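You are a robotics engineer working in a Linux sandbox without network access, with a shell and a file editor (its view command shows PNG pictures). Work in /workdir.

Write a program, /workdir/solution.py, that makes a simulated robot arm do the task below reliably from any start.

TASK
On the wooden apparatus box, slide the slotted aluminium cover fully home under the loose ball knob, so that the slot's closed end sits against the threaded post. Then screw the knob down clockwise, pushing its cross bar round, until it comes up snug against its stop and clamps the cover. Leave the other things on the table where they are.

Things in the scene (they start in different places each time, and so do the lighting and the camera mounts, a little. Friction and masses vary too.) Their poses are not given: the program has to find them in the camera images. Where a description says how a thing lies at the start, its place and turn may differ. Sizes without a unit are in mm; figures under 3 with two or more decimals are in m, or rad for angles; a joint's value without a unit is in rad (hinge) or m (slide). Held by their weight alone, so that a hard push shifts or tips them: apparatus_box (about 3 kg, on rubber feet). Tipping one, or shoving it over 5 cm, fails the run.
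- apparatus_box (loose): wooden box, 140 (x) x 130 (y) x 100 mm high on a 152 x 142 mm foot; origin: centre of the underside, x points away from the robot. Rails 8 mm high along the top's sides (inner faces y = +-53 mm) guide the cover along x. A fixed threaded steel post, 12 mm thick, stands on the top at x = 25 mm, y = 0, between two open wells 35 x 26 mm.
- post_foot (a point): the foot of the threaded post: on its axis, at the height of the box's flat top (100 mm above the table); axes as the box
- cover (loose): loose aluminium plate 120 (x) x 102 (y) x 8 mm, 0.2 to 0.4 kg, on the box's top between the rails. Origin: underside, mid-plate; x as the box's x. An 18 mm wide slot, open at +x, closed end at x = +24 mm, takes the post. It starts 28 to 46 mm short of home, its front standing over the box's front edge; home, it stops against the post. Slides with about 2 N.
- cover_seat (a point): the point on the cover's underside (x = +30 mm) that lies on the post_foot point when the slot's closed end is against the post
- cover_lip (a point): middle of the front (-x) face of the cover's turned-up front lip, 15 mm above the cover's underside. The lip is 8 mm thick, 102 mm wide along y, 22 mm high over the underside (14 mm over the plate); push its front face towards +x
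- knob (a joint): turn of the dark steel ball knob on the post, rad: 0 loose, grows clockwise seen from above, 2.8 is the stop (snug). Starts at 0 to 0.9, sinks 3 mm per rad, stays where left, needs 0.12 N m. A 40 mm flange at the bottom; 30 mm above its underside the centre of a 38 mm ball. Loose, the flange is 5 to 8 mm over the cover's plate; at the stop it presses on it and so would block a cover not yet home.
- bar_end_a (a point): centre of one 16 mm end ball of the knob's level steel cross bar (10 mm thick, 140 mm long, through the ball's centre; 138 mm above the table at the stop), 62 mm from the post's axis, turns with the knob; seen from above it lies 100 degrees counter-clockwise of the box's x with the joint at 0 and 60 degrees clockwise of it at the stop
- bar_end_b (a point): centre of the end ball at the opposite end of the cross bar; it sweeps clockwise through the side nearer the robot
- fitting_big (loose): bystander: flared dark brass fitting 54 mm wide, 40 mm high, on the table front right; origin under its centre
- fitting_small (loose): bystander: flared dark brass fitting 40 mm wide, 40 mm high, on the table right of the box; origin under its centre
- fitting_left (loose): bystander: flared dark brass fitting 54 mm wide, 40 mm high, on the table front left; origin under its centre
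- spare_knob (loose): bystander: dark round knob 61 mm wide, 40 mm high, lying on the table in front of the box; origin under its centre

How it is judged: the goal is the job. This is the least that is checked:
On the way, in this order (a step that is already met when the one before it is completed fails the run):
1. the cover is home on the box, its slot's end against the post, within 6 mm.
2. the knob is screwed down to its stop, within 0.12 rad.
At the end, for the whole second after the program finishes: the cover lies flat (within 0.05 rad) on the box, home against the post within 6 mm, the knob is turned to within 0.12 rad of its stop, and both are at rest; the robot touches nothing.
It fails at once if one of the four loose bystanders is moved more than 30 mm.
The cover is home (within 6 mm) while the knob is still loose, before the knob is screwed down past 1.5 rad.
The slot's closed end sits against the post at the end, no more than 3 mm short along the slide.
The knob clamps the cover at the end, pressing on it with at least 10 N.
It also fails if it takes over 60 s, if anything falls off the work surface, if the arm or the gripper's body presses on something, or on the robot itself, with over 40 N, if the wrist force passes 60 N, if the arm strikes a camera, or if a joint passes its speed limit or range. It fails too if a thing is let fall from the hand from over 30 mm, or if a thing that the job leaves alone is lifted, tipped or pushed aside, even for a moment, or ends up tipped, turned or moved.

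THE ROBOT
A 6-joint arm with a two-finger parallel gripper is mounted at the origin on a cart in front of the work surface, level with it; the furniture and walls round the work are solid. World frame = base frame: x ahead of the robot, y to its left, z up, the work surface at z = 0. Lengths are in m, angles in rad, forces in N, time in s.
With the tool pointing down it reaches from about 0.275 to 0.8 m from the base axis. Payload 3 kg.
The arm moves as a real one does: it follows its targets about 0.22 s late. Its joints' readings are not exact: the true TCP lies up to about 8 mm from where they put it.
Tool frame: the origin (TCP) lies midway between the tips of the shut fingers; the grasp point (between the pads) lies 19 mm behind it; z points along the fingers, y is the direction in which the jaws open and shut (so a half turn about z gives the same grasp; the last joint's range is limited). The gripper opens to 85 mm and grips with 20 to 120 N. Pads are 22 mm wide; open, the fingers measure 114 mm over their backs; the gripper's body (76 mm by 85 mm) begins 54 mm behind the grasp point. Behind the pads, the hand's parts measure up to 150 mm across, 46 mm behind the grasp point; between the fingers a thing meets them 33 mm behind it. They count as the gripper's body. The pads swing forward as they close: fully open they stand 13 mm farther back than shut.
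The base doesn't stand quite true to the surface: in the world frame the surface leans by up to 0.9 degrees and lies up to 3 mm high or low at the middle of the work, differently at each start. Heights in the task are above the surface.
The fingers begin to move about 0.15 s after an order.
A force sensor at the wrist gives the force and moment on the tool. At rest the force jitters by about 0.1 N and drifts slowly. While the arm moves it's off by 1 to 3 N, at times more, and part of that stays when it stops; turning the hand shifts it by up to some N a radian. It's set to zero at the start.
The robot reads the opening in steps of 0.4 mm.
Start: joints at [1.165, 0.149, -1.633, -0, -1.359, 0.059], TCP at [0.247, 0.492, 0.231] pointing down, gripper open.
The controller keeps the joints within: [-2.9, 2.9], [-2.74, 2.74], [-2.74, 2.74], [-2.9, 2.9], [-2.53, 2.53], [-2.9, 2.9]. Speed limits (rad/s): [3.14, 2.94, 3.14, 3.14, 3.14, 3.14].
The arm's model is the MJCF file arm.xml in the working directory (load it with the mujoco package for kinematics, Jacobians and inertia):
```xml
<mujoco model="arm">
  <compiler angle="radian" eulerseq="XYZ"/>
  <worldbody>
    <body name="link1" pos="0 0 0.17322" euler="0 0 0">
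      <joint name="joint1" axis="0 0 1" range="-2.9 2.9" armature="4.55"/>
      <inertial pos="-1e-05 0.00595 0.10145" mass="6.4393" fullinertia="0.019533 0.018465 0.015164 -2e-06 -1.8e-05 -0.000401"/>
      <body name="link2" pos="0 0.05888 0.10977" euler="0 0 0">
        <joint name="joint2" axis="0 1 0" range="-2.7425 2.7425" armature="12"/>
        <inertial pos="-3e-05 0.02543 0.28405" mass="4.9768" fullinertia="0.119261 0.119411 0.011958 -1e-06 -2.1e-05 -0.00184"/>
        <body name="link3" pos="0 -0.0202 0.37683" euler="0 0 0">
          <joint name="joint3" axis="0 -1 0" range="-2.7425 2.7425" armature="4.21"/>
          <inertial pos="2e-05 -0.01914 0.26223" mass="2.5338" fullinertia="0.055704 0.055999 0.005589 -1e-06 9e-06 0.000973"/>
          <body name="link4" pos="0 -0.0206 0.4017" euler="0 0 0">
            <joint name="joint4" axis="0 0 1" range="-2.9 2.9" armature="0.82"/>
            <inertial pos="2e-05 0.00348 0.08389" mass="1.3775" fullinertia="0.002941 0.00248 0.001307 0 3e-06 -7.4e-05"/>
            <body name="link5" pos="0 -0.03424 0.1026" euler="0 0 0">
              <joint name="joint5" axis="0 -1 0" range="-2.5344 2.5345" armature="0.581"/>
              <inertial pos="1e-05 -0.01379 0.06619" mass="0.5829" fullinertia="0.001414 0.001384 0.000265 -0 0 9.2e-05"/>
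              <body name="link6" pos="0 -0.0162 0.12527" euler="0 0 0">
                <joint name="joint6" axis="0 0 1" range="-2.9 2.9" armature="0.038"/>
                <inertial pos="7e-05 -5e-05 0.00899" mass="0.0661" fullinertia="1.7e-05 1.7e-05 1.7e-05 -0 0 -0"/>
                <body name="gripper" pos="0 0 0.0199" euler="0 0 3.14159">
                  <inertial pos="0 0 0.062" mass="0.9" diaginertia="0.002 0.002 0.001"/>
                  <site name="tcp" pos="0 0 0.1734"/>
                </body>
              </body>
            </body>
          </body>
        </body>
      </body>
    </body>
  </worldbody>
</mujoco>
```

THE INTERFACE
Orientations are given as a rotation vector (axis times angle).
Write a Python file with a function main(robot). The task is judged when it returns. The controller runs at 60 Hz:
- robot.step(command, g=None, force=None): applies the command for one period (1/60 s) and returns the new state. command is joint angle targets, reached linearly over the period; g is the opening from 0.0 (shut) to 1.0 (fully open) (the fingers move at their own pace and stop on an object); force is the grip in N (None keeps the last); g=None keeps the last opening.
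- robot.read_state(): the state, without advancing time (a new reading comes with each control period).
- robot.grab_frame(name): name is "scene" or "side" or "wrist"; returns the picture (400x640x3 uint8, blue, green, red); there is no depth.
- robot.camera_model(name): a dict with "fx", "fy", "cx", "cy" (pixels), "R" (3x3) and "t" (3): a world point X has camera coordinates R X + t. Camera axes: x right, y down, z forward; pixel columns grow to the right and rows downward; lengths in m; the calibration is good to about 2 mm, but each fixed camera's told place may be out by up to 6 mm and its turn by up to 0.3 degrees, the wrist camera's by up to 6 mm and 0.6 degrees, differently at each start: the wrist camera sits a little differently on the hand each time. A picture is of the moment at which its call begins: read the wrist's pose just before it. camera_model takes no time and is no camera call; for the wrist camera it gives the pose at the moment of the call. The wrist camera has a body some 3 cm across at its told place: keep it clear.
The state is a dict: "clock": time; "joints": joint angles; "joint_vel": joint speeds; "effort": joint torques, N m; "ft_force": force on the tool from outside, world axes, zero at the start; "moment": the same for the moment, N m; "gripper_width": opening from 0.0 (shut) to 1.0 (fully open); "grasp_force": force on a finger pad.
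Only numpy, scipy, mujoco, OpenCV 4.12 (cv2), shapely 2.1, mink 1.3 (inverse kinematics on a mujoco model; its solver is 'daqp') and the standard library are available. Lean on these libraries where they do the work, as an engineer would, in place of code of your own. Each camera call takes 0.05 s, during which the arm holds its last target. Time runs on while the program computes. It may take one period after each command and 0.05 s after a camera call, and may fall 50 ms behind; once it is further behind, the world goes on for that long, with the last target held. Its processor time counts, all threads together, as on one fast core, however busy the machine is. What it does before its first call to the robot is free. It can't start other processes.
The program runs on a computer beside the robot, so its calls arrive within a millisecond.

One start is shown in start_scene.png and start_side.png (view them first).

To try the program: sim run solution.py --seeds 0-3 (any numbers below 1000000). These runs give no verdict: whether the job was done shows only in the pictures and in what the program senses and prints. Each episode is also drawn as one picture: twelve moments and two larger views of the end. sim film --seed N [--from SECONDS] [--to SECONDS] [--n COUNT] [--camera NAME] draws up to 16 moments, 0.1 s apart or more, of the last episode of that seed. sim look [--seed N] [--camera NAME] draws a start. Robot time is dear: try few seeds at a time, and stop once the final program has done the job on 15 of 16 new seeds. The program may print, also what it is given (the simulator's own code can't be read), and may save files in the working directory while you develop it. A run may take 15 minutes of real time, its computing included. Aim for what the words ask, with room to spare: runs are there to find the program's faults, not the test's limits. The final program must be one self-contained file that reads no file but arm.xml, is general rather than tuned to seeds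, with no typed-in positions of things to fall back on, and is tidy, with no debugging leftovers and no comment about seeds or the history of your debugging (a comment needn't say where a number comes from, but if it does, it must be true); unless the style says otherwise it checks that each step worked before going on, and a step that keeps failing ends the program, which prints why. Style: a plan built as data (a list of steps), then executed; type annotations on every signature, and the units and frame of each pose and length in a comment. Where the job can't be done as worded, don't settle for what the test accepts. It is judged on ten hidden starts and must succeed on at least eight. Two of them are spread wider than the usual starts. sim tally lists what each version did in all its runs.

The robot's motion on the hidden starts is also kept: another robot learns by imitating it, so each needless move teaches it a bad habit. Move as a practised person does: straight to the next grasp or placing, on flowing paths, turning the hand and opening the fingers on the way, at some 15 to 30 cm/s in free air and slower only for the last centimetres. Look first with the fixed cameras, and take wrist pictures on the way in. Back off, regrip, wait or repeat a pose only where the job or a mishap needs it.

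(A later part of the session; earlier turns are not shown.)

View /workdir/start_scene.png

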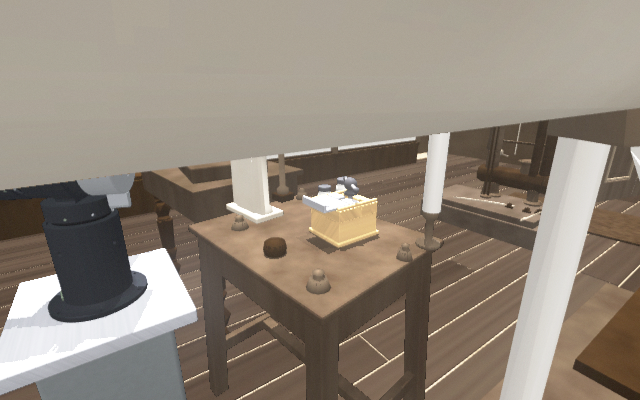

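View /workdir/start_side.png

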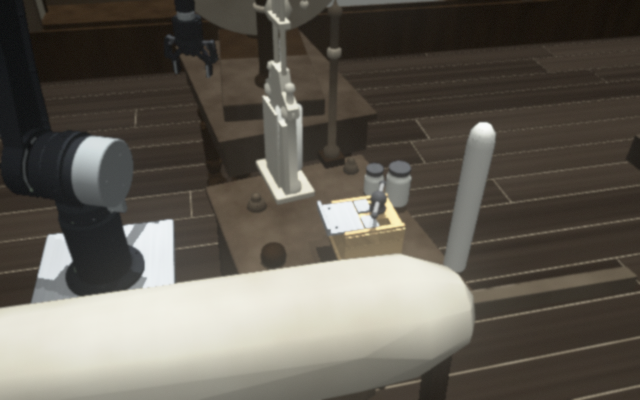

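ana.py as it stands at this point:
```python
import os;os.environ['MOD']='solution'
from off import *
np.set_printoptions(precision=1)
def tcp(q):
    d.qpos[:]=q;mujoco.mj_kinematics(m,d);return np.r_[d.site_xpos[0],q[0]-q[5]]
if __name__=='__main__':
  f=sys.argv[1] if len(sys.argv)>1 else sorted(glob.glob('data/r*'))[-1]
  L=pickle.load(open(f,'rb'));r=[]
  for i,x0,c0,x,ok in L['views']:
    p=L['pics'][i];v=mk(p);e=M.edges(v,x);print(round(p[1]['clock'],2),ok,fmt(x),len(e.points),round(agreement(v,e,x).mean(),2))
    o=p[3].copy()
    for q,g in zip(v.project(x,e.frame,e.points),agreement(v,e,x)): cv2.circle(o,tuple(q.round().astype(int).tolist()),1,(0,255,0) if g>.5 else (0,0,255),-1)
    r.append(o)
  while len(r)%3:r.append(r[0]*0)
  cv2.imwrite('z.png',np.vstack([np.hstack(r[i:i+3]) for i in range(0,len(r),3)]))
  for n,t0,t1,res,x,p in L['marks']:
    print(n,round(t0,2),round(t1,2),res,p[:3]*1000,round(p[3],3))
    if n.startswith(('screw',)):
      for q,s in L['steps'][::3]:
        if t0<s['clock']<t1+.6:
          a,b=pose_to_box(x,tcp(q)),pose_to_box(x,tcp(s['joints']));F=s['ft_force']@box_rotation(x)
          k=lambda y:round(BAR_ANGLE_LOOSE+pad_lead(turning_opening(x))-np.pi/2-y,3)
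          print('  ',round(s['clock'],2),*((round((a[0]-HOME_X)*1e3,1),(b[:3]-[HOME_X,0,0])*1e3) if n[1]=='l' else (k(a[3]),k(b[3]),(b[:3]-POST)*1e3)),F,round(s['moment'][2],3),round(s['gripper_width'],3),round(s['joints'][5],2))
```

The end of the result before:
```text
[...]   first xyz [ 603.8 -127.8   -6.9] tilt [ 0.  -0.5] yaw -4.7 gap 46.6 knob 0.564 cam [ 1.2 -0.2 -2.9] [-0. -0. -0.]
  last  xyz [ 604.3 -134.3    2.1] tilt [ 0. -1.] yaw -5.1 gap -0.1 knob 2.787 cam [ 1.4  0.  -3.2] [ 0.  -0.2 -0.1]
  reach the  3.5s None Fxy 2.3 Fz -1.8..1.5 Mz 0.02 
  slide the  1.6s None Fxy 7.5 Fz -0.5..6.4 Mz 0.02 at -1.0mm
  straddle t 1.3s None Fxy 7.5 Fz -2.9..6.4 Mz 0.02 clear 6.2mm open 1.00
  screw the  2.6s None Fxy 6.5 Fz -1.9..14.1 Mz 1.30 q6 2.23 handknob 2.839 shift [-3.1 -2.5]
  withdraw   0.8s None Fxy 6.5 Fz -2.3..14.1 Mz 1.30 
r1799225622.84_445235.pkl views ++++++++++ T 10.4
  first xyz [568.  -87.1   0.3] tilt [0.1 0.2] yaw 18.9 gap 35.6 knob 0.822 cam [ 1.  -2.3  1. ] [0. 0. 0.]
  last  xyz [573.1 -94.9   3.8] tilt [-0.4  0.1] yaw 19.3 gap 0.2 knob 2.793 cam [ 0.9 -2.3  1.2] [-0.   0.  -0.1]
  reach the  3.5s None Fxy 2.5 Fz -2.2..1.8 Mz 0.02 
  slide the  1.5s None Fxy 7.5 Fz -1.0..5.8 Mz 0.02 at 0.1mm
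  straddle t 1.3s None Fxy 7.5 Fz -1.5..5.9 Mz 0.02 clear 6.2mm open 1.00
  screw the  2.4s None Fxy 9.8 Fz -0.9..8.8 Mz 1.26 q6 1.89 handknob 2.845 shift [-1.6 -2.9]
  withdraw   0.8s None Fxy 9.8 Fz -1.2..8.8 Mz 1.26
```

```bash
cd /workdir; python ana.py data/r1799225621.33_435254.pkl | awk 'NR<14||NR%2'; python ana.py data/r1799225622.84_445235.pkl | awk 'NR<14||NR%2'
```

View /workdir/z.png

```text
3.16 True xyz [ 605.4 -133.7    2.1] tilt [-0.  -0.5] yaw -4.8 gap 45.9 knob 0.563 cam [ 1.2 -0.1 -3. ] [ 0. -0. -0.] 68 0.99
3.46 True xyz [ 604.9 -134.2    2.3] tilt [-0.  -0.6] yaw -4.8 gap 45.8 knob 0.563 cam [ 1.1 -0.  -3. ] [ 0.  -0.  -0.1] 89 0.95
3.76 True xyz [ 604.7 -134.5    2.3] tilt [-0.  -0.6] yaw -4.9 gap 45.6 knob 0.563 cam [ 1.1 -0.  -3. ] [ 0.  -0.  -0.1] 77 0.94
5.54 True xyz [ 604.2 -133.5    2.5] tilt [ 0.  -0.8] yaw -4.9 gap -0.3 knob 0.551 cam [ 1.2  0.1 -3.1] [ 0.1 -0.  -0. ] 117 0.9
6.03 True xyz [ 603.9 -133.4    2.5] tilt [ 0.1 -0.9] yaw -5.0 gap -0.4 knob 0.546 cam [ 1.2  0.1 -3.1] [ 0.1 -0.1 -0. ] 121 0.95
6.34 True xyz [ 603.9 -133.5    2.6] tilt [ 0.1 -0.9] yaw -5.0 gap -0.2 knob 0.551 cam [ 1.2  0.  -3.1] [ 0.1 -0.1 -0. ] 185 0.98
6.66 True xyz [ 603.8 -133.8    2.3] tilt [ 0.2 -0.9] yaw -5.0 gap -0.1 knob 0.552 cam [ 1.2  0.1 -3.1] [ 0.1 -0.  -0. ] 163 0.95
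9.47 True xyz [ 604.3 -134.1    1.8] tilt [ 0. -1.] yaw -5.0 gap -0.1 knob 2.795 cam [ 1.4  0.  -3.1] [ 0.  -0.1 -0.1] 128 0.91
10.59 True xyz [ 604.3 -134.3    2.1] tilt [ 0. -1.] yaw -5.1 gap -0.1 knob 2.787 cam [ 1.4  0.  -3.2] [ 0.  -0.2 -0.1] 224 0.91
reach the cover's lip 0.47 3.94 None [-144.2    1.1  113.1] 0.001
slide the cover home 3.94 5.54 None [-77.    0.1 110.9] -0.0
straddle the knob 5.59 6.89 None [ 22.    0.6 149.2] 0.237
screw the knob down 6.89 9.47 None [ 27.6   2.8 114.6] -2.297
   6.99 0.341 0.303 [ 4.4  3.  40.1] [ 1.3 -0.3 -0.6] 0.013 1.001 -0.32
   7.09 0.433 0.314 [ 5.1  2.9 31.9] [ 0.9 -0.1 -0.1] 0.001 1.001 -0.3
   7.19 0.539 0.36 [ 4.2  2.9 26.2] [-0.2 -0.4 -0.6] -0.006 1.001 -0.26
   7.29 0.645 0.436 [ 4.3  2.9 23.8] [-0.4 -0.6 -0.5] -0.015 1.001 -0.18
   7.39 0.768 0.529 [ 4.5  2.9 22.6] [-0.3 -0.4 -0.4] -0.003 1.001 -0.09
   7.49 0.905 0.635 [ 4.   2.9 21.9] [-2.2  0.8  3.1] 0.137 1.001 0.02
   7.59 1.063 0.755 [ 3.8  2.9 21.6] [-2.8  1.1  2.8] 0.136 1.001 0.14
   7.69 1.24 0.892 [ 3.9  2.9 21.2] [-3.1  0.6  2.6] 0.118 1.001 0.27
   7.79 1.428 1.048 [ 3.9  2.9 20.6] [-1.9 -0.2  2.4] 0.151 1.001 0.43
   7.89 1.622 1.22 [ 3.9  2.9 20.1] [-0.7 -0.9  2.3] 0.16 1.001 0.6
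   7.99 1.812 1.402 [ 3.9  2.8 19.6] [-0.3 -2.1 -0.1] 0.135 1.001 0.78
   8.09 1.993 1.59 [ 4.   2.8 19.2] [ 1.1 -3.2 -2. ] 0.169 1.001 0.97
   8.19 2.157 1.776 [ 3.9  2.8 18.3] [ 0.4 -4.5 -1.3] 0.148 1.001 1.16
   8.29 2.298 1.953 [ 3.9  2.8 17.7] [-0.1 -3.6  0.1] 0.165 1.001 1.33
   8.39 2.41 2.114 [ 3.9  2.8 17.2] [-0.2 -5.1  0.2] 0.147 1.001 1.5
   8.49 2.507 2.254 [ 3.9  2.8 16.8] [ 0.6 -4.5 -0.8] 0.13 1.001 1.64
   8.59 2.585 2.372 [ 3.9  2.8 16.5] [ 0.8 -4.4 -0.3] 0.134 1.001 1.75
   8.69 2.649 2.472 [ 3.8  2.8 16.2] [-0.2 -3.8 -0.1] 0.125 1.001 1.85
   8.79 2.706 2.555 [ 3.5  2.8 15.9] [-0.5 -3.9  0.1] 0.152 1.001 1.94
   8.89 2.753 2.624 [ 3.3  2.8 15.5] [-0.3 -4.   0.3] 0.132 1.001 2.01
   8.99 2.785 2.683 [ 3.   2.8 15.2] [-1.  -5.1  2.3] 0.2 1.001 2.06
   9.09 2.811 2.729 [ 2.6  2.8 15. ] [-1.1 -5.7  4.6] 0.294 1.001 2.11
   9.19 2.835 2.765 [ 2.6  2.8 14.8] [-1.3 -5.7  6.5] 0.395 1.001 2.15
   9.29 2.859 2.795 [ 2.6  2.8 14.7] [-1.6 -5.4  7.9] 0.448 1.001 2.18
   9.39 2.88 2.82 [ 2.6  2.8 14.6] [-1.5 -5.5 10.5] 0.651 1.001 2.2
   9.54 2.83 2.846 [ 2.6  2.8 14.6] [-1.6 -6.  13.8] 1.294 1.001 2.23
   9.64 2.77 2.842 [ 2.6  2.8 14.6] [-1.5 -5.5 13.2] 1.011 1.001 2.22
   9.74 2.682 2.815 [ 2.5  2.9 14.5] [-1.1 -3.1  5.1] 0.266 1.001 2.2
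   9.84 2.646 2.761 [ 2.3  3.  13.7] [-0.3 -0.6  0.1] 0.003 1.001 2.14
   9.94 2.646 2.705 [ 2.   3.  12.6] [-0.2 -0.6  0.2] 0.012 1.001 2.09
   10.04 2.646 2.673 [ 2.   3.  12.8] [-0.2  0.1 -0.8] -0.002 1.001 2.05
2.99 True xyz [574.5 -94.2   2. ] tilt [-0.5  0.1] yaw 19.4 gap 35.3 knob 0.823 cam [ 0.8 -2.2  0.8] [-0.   0.1  0. ] 102 0.98
3.29 True xyz [573.  -93.5   3.5] tilt [-0.4  0.1] yaw 19.3 gap 35.2 knob 0.823 cam [ 0.7 -2.2  0.9] [ 0.   0.1 -0. ] 82 0.99
3.59 True xyz [572.5 -93.7   3.9] tilt [-0.5  0.1] yaw 19.3 gap 35.3 knob 0.823 cam [ 0.7 -2.2  1. ] [ 0.   0.1 -0.1] 81 0.92
3.89 True xyz [572.5 -93.4   4.4] tilt [-0.5  0. ] yaw 19.3 gap 35.1 knob 0.822 cam [ 0.7 -2.2  1. ] [ 0.   0.1 -0.1] 80 0.9
5.46 True xyz [572.1 -93.4   4. ] tilt [-0.4  0. ] yaw 19.4 gap -0.3 knob 0.811 cam [ 0.7 -2.1  0.9] [ 0.   0.1 -0.1] 112 0.88
5.94 True xyz [571.8 -93.6   3.7] tilt [-0.4  0.1] yaw 19.4 gap -0.3 knob 0.808 cam [ 0.7 -2.1  0.9] [ 0.   0.1 -0.1] 119 0.98
6.26 True xyz [572.1 -93.7   3.9] tilt [-0.4  0.2] yaw 19.3 gap 0.1 knob 0.829 cam [ 0.7 -2.2  1. ] [ 0.   0.1 -0.1] 170 0.99
6.58 True xyz [572.  -93.8   3.7] tilt [-0.3  0.2] yaw 19.3 gap 0.2 knob 0.831 cam [ 0.7 -2.1  1. ] [ 0.   0.1 -0.1] 167 0.96
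9.24 True xyz [573.1 -94.3   3.9] tilt [-0.5  0.1] yaw 19.2 gap 0.2 knob 2.803 cam [ 0.9 -2.2  1.1] [-0.   0.  -0.1] 127 0.87
10.36 True xyz [573.1 -94.9   3.8] tilt [-0.4  0.1] yaw 19.3 gap 0.2 knob 2.793 cam [ 0.9 -2.3  1.2] [-0.   0.  -0.1] 221 0.93
reach the cover's lip 0.47 3.99 None [-134.4   -1.9  112.4] -0.006
slide the cover home 3.99 5.46 None [-75.9   0.1 110.9] -0.0
straddle the knob 5.51 6.81 None [ 22.7  -0.  148.9] -0.033
   6.84 0.585 0.576 [ 1.8  1.7 46. ] [ 0.6  0.6 -0.3] 0.005 1.001 -0.39
   6.94 0.646 0.581 [ 4.7  0.7 37.1] [1.1 0.7 0.9] -0.004 1.001 -0.39
   7.04 0.747 0.606 [ 3.8  1.3 28.4] [ 0.2  0.3 -0.3] -0.012 1.001 -0.36
   7.14 0.85 0.664 [ 3.3  1.6 23.9] [ 0.4  0.1 -0.5] 0.0 1.001 -0.3
   7.24 0.962 0.747 [ 3.6  1.5 22.1] [-0.1  0.4 -0. ] 0.011 1.001 -0.22
   7.34 1.09 0.843 [ 3.6  1.5 21.2] [-1.8  2.   1.4] 0.117 1.001 -0.12
   7.44 1.234 0.954 [ 3.4  1.6 20.6] [-1.1  1.6  2.2] 0.122 1.001 -0.01
   7.54 1.404 1.08 [ 3.5  1.5 20.3] [-0.9  1.3  2.7] 0.127 1.001 0.11
   7.64 1.591 1.226 [ 3.5  1.5 19.9] [-0.5  1.9  2.9] 0.12 1.001 0.26
   7.74 1.784 1.391 [ 3.5  1.5 19.4] [-0.1 -0.3  2.3] 0.147 1.001 0.42
   7.84 1.972 1.57 [ 3.5  1.5 18.9] [ 0.1 -0.8  1.9] 0.136 1.001 0.6
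   7.94 2.145 1.755 [ 3.6  1.5 18.3] [ 0.4 -0.1  1.3] 0.135 1.001 0.79
   8.04 2.292 1.936 [ 3.6  1.5 17.7] [-0.1 -2.   1.2] 0.135 1.001 0.97
   8.14 2.407 2.104 [ 3.6  1.4 17.1] [-0.6 -3.2  1.2] 0.159 1.001 1.14
   8.24 2.504 2.249 [ 3.6  1.5 16.6] [-0.2 -2.8  0.8] 0.151 1.001 1.28
   8.34 2.583 2.371 [ 3.6  1.5 16.2] [-0.6 -2.1  0.4] 0.136 1.001 1.4
   8.44 2.647 2.472 [ 3.6  1.5 15.9] [-0.8 -2.1  0.4] 0.123 1.001 1.51
   8.54 2.705 2.556 [ 3.6  1.5 15.6] [-1.1 -2.2  0.1] 0.127 1.001 1.59
   8.64 2.751 2.626 [ 3.5  1.5 15.4] [-0.1 -3.3 -0.2] 0.128 1.001 1.66
   8.74 2.784 2.684 [ 3.5  1.5 15.3] [-0.5 -3.9  0.3] 0.177 1.001 1.72
   8.84 2.81 2.731 [ 3.4  1.4 15.1] [-1.5 -5.8  1.5] 0.257 1.001 1.76
   8.94 2.835 2.767 [ 3.4  1.4 15. ] [-1.4 -6.7  2.5] 0.378 1.001 1.8
   9.04 2.858 2.797 [ 3.4  1.4 15. ] [-2.3 -7.3  4.5] 0.454 1.001 1.83
   9.14 2.879 2.823 [ 3.4  1.4 14.9] [-1.8 -8.3  6. ] 0.538 1.001 1.86
   9.24 2.838 2.845 [ 3.4  1.4 14.9] [-2.4 -9.1  8. ] 1.061 1.001 1.88
   9.39 2.79 2.851 [ 3.4  1.4 14.9] [-2.8 -9.3  8.6] 1.168 1.001 1.88
   9.49 2.701 2.83 [ 3.4  1.4 14.8] [-1.4 -6.9  5.9] 0.386 1.001 1.86
   9.59 2.651 2.779 [ 3.2  1.7 13.9] [0.3 0.2 0.4] -0.028 1.001 1.81
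   9.69 2.651 2.721 [ 3.   1.8 13.2] [ 0.9 -0.1  0.3] -0.002 1.001 1.76
   9.79 2.651 2.685 [ 2.9  1.9 13.2] [ 1.1 -0.3  0.2] -0.029 1.001 1.72
```

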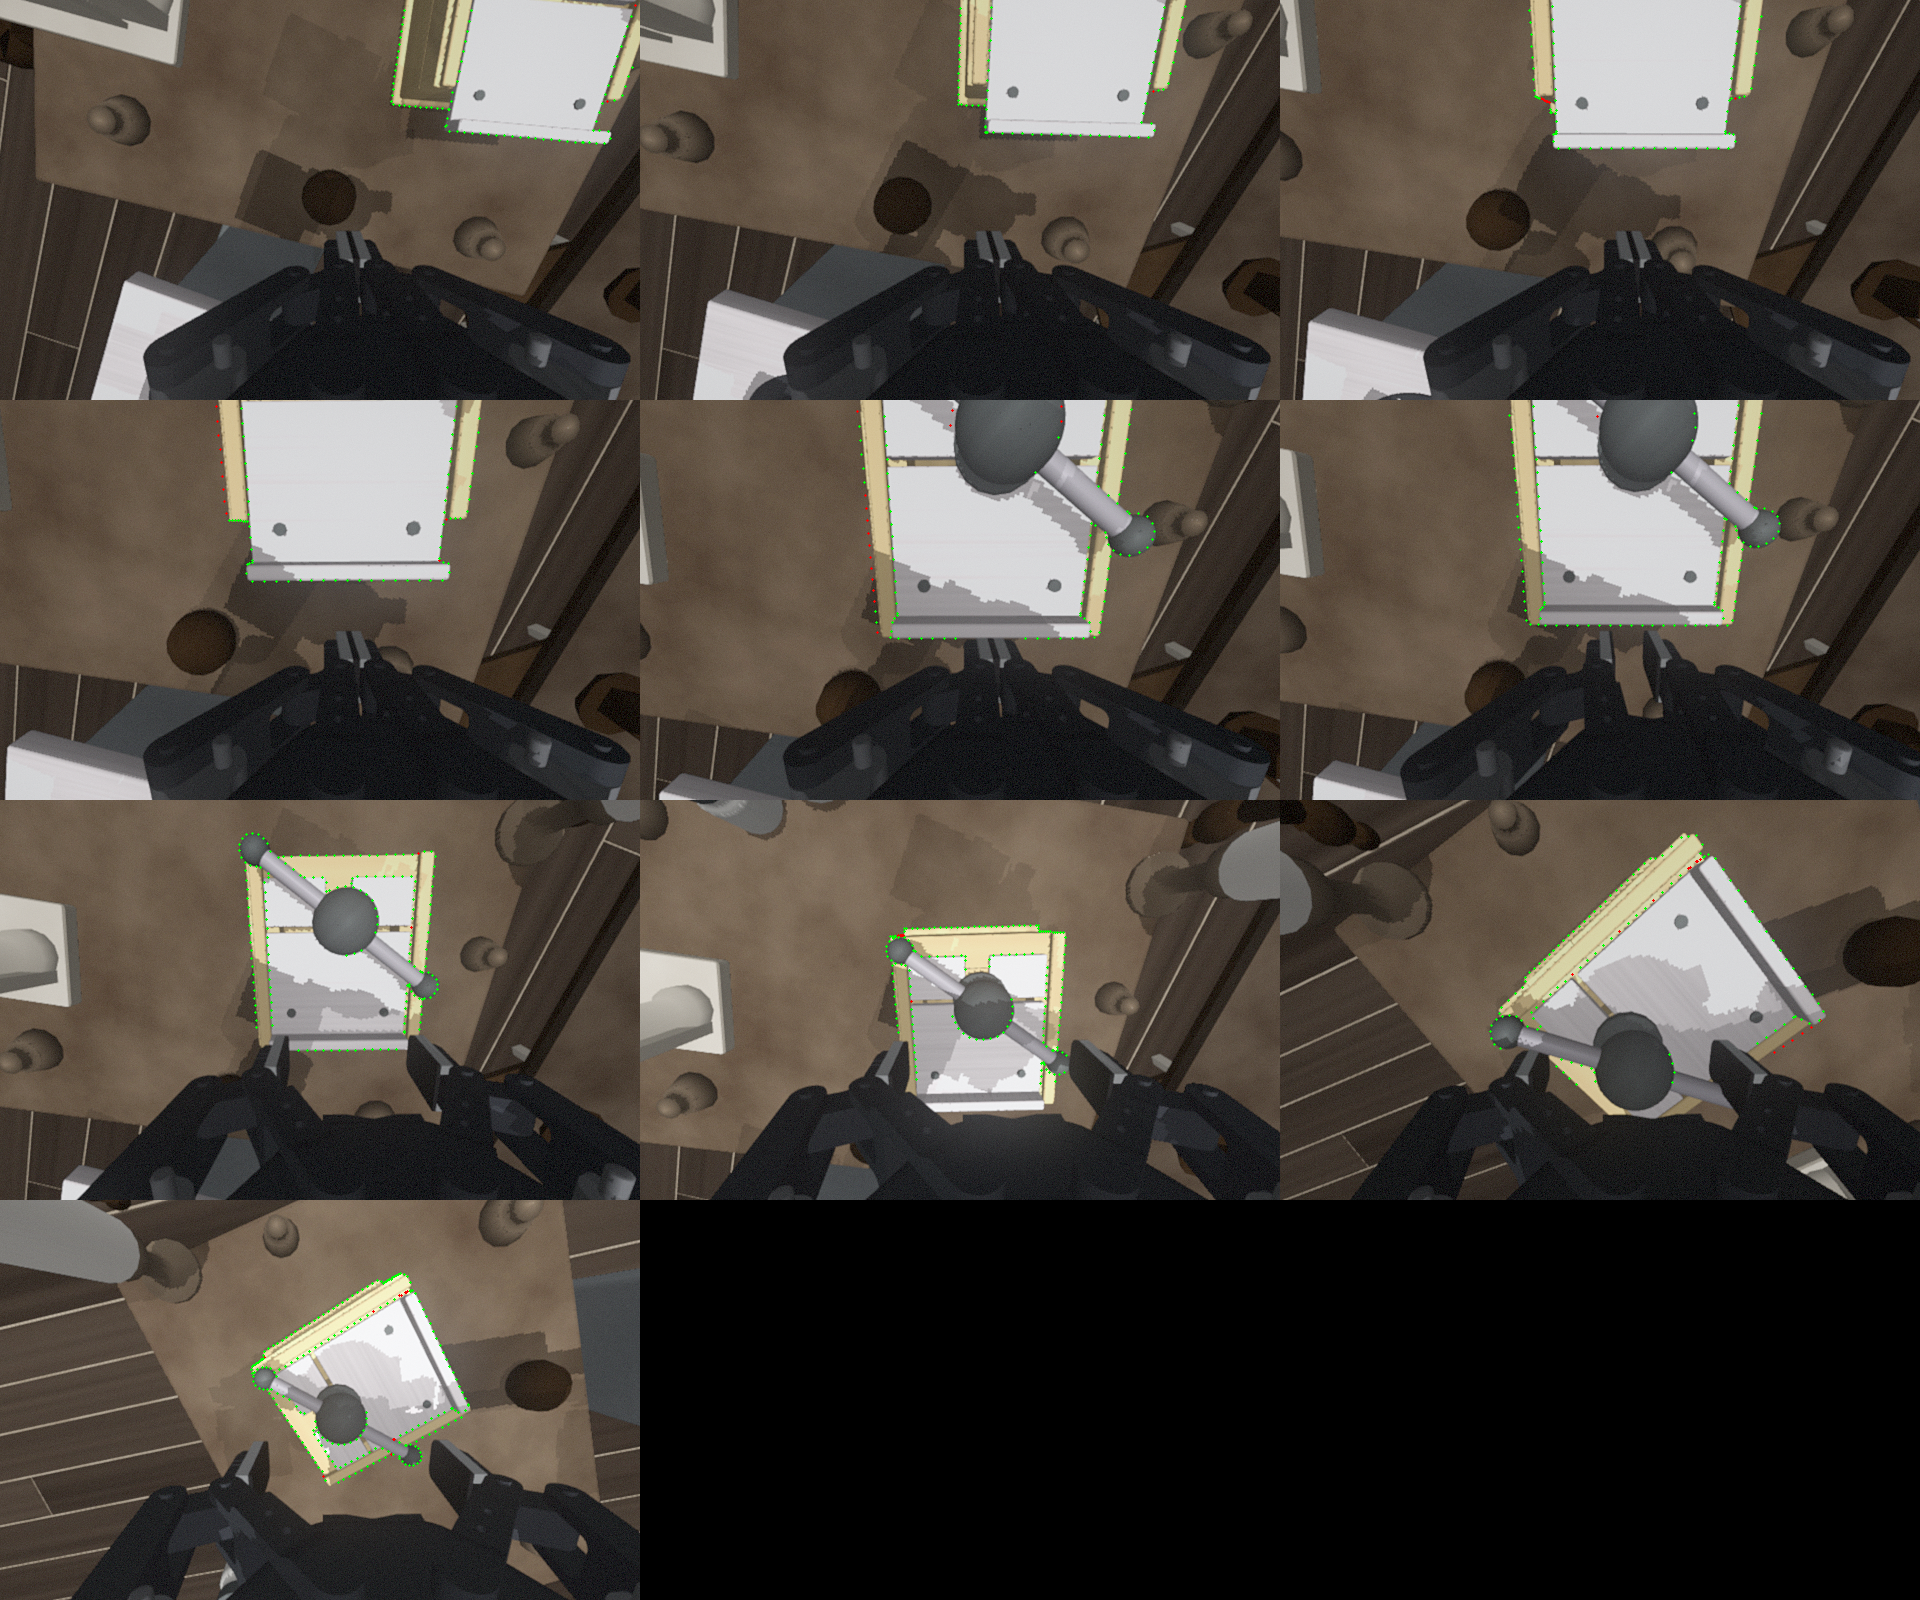

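```bash
cd /workdir; cat > off4.py <<'E'
from ana import *
g=np.mgrid[.36:.60:.004,.1:.40:.004,.04:.56:.04];pts=g.reshape(3,-1).T;bad=np.zeros(len(pts));cnt=np.zeros(len(pts))
P=[]
for f in glob.glob('data/r*'): P+=pickle.load(open(f,'rb'))['pics']
P+=pickle.load(open(glob.glob('data/a*')[0],'rb'))[0]
for p in P:
    v=mk(p);X=pts@v.rot.T+v.shift;u=(X[:,:2]/X[:,2:]*v.focal+v.centre).astype(int);ok=(X[:,2]>.02)&(u[:,0]>=0)&(u[:,0]<640)&(u[:,1]>=0)&(u[:,1]<400)
    im=cv2.blur(p[3],(3,3)).astype(float);brown=(im[...,2]>1.2*im[...,0])&(im[...,2]>1.1*im[...,1])
    bad[ok]+=brown[u[ok,1],u[ok,0]];cnt[ok]+=1
fr=(bad<2).reshape(g.shape[1:]);T=[]
for k in range(fr.shape[2]):
    t=cv2.resize((fr[::-1,::-1,k]*255).astype(np.uint8),None,fx=4,fy=4,interpolation=0);t=cv2.cvtColor(t,8);cv2.line(t,(200,0),(200,240),(0,0,255));cv2.line(t,(0,180),(300,180),(0,0,255));cv2.putText(t,f'{.04*(k+1):.2f}',(5,15),0,.5,(0,255,0));T.append(t)
T=T[:12];A=np.vstack([np.hstack(T[i:i+4]) for i in (0,4,8)])
pl=np.full((400,1200,3),255,np.uint8)
for j,f in enumerate(sorted(glob.glob('data/r*'))[-4::3]):
    S=pickle.load(open(f,'rb'))['steps'];t=np.array([s['clock'] for q,s in S]);X=np.array([tcp(s['joints']) for q,s in S]);v=np.linalg.norm(np.diff(X[:,:3],axis=0),axis=1)/np.diff(t);w=abs(np.diff(X[:,3]))/np.diff(t)
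    cv2.polylines(pl,[np.c_[t[1:]*100,399-v*1000].astype(np.int32)],False,(255*j,0,0));cv2.polylines(pl,[np.c_[t[1:]*100,399-w*100].astype(np.int32)],False,(0,160*j,255))
for y in (100,200,300):cv2.line(pl,(0,y),(1200,y),(200,200,200))
cv2.imwrite('z.png',np.vstack([A,pl]))
E
python off4.py
```

View /workdir/z.png

```text
Traceback (most recent call last):
  File "/workdir/off4.py", line 19, in <module>
    cv2.imwrite('z.png',np.vstack([A,pl]))
                        ~~~~~~~~~^^^^^^^^
ValueError: all the input array dimensions except for the concatenation axis must match exactly, but along dimension 1, the array at index 0 has size 1216 and the array at index 1 has size 1200
```

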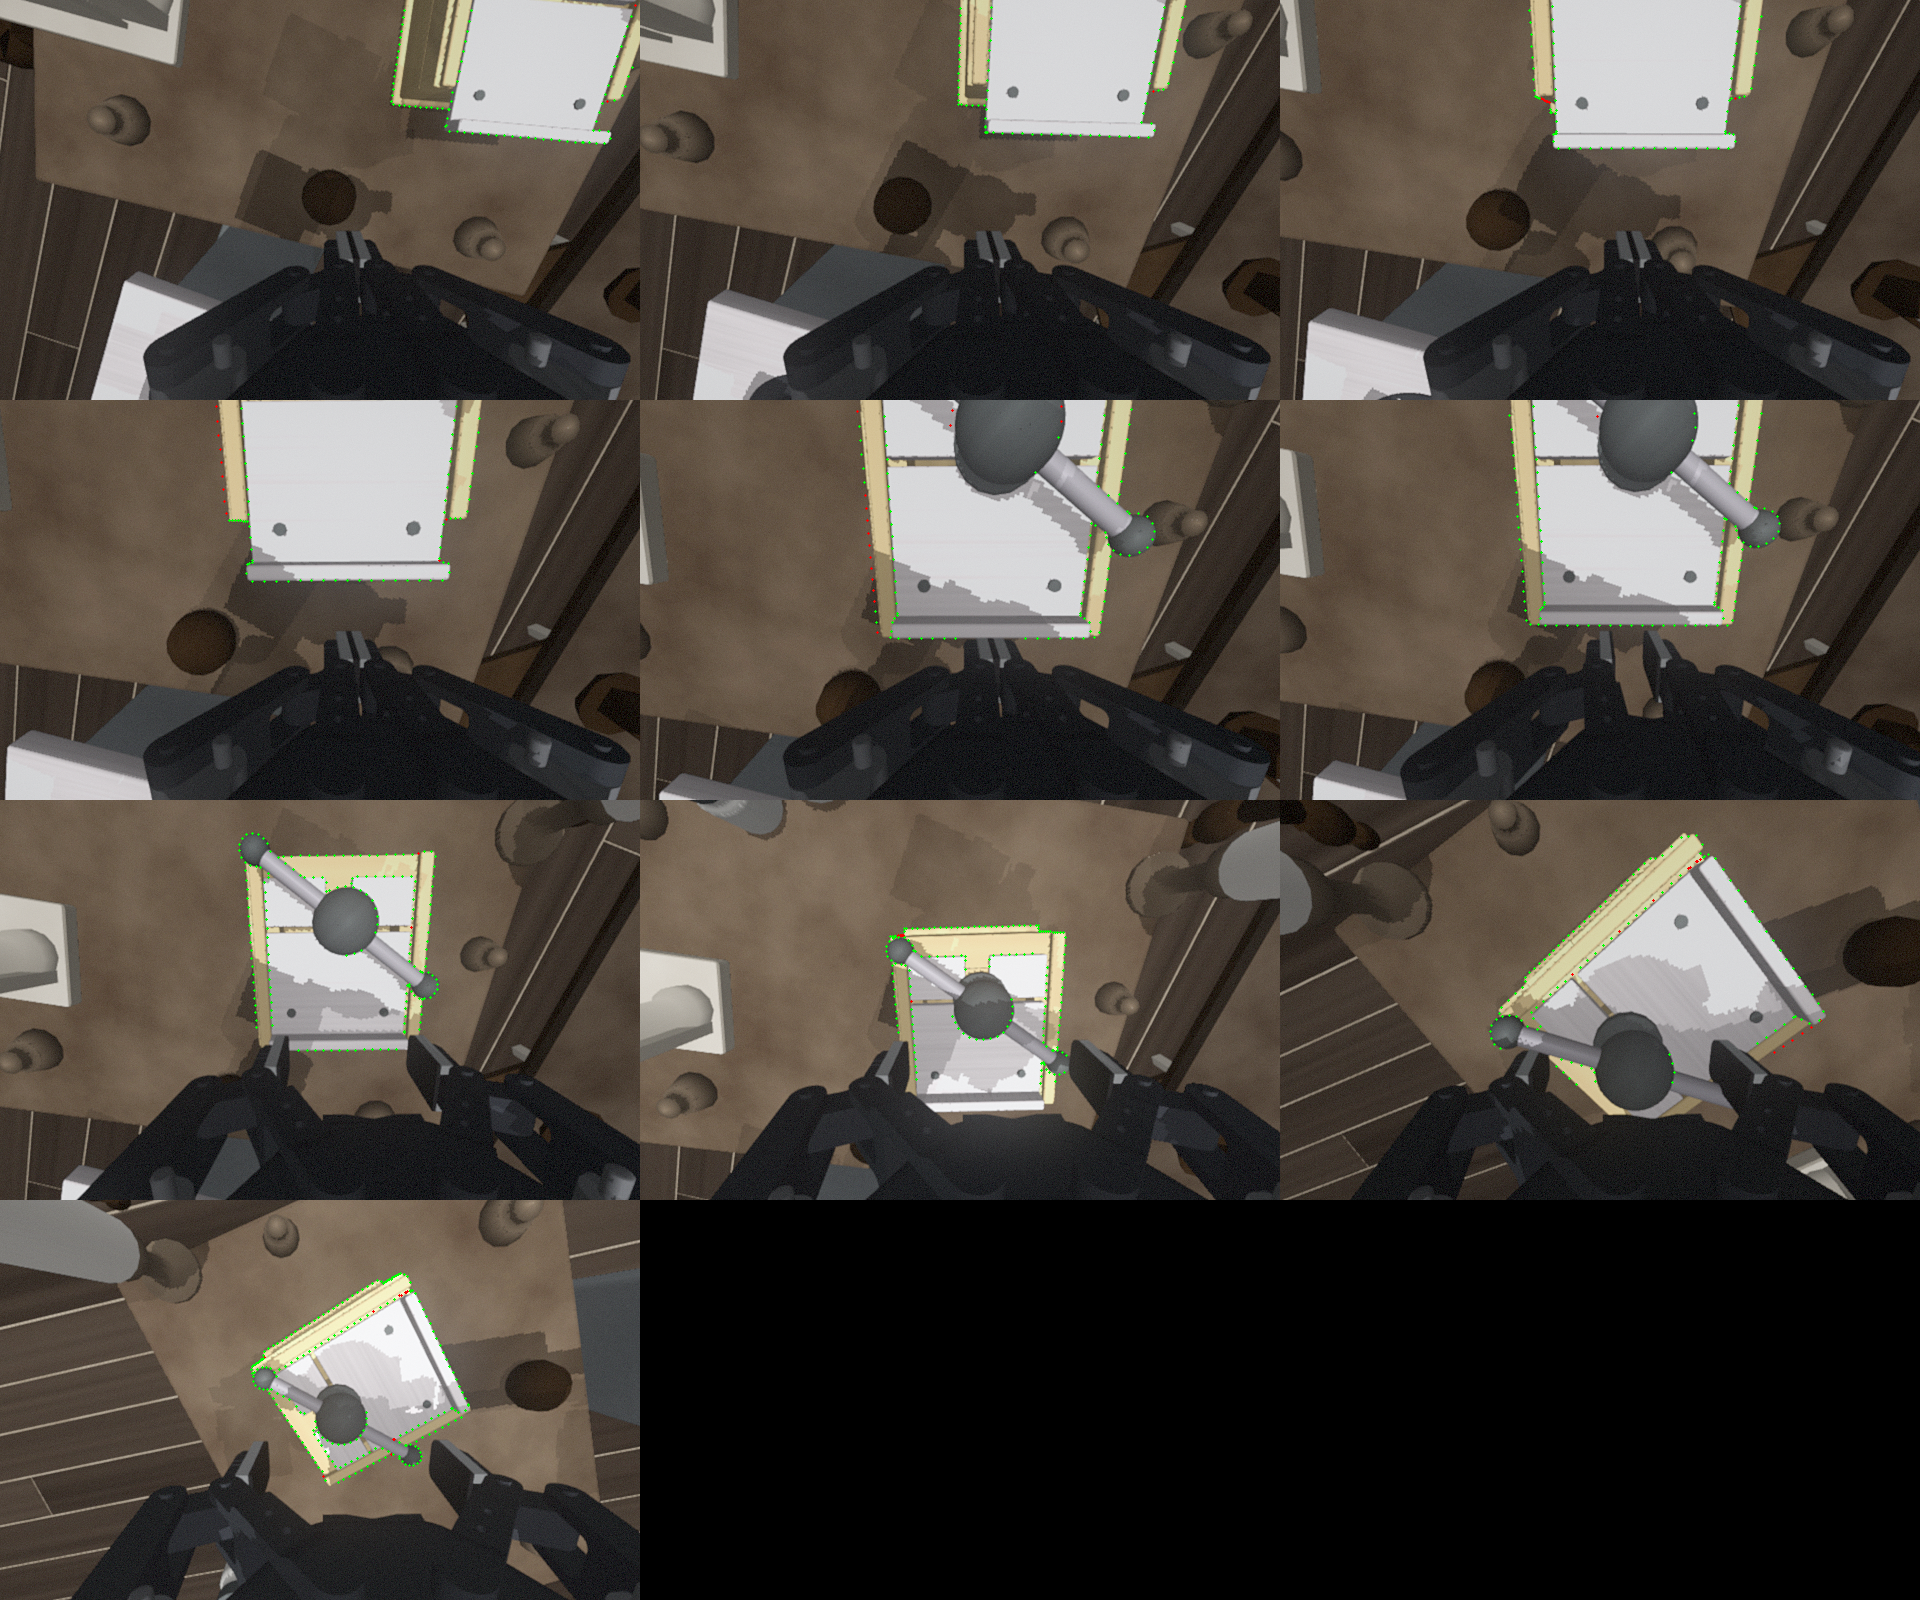

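```bash
cd /workdir; sed -i 's/(400,1200,3)/(400,1216,3)/' off4.py; python off4.py
```

View /workdir/z.png

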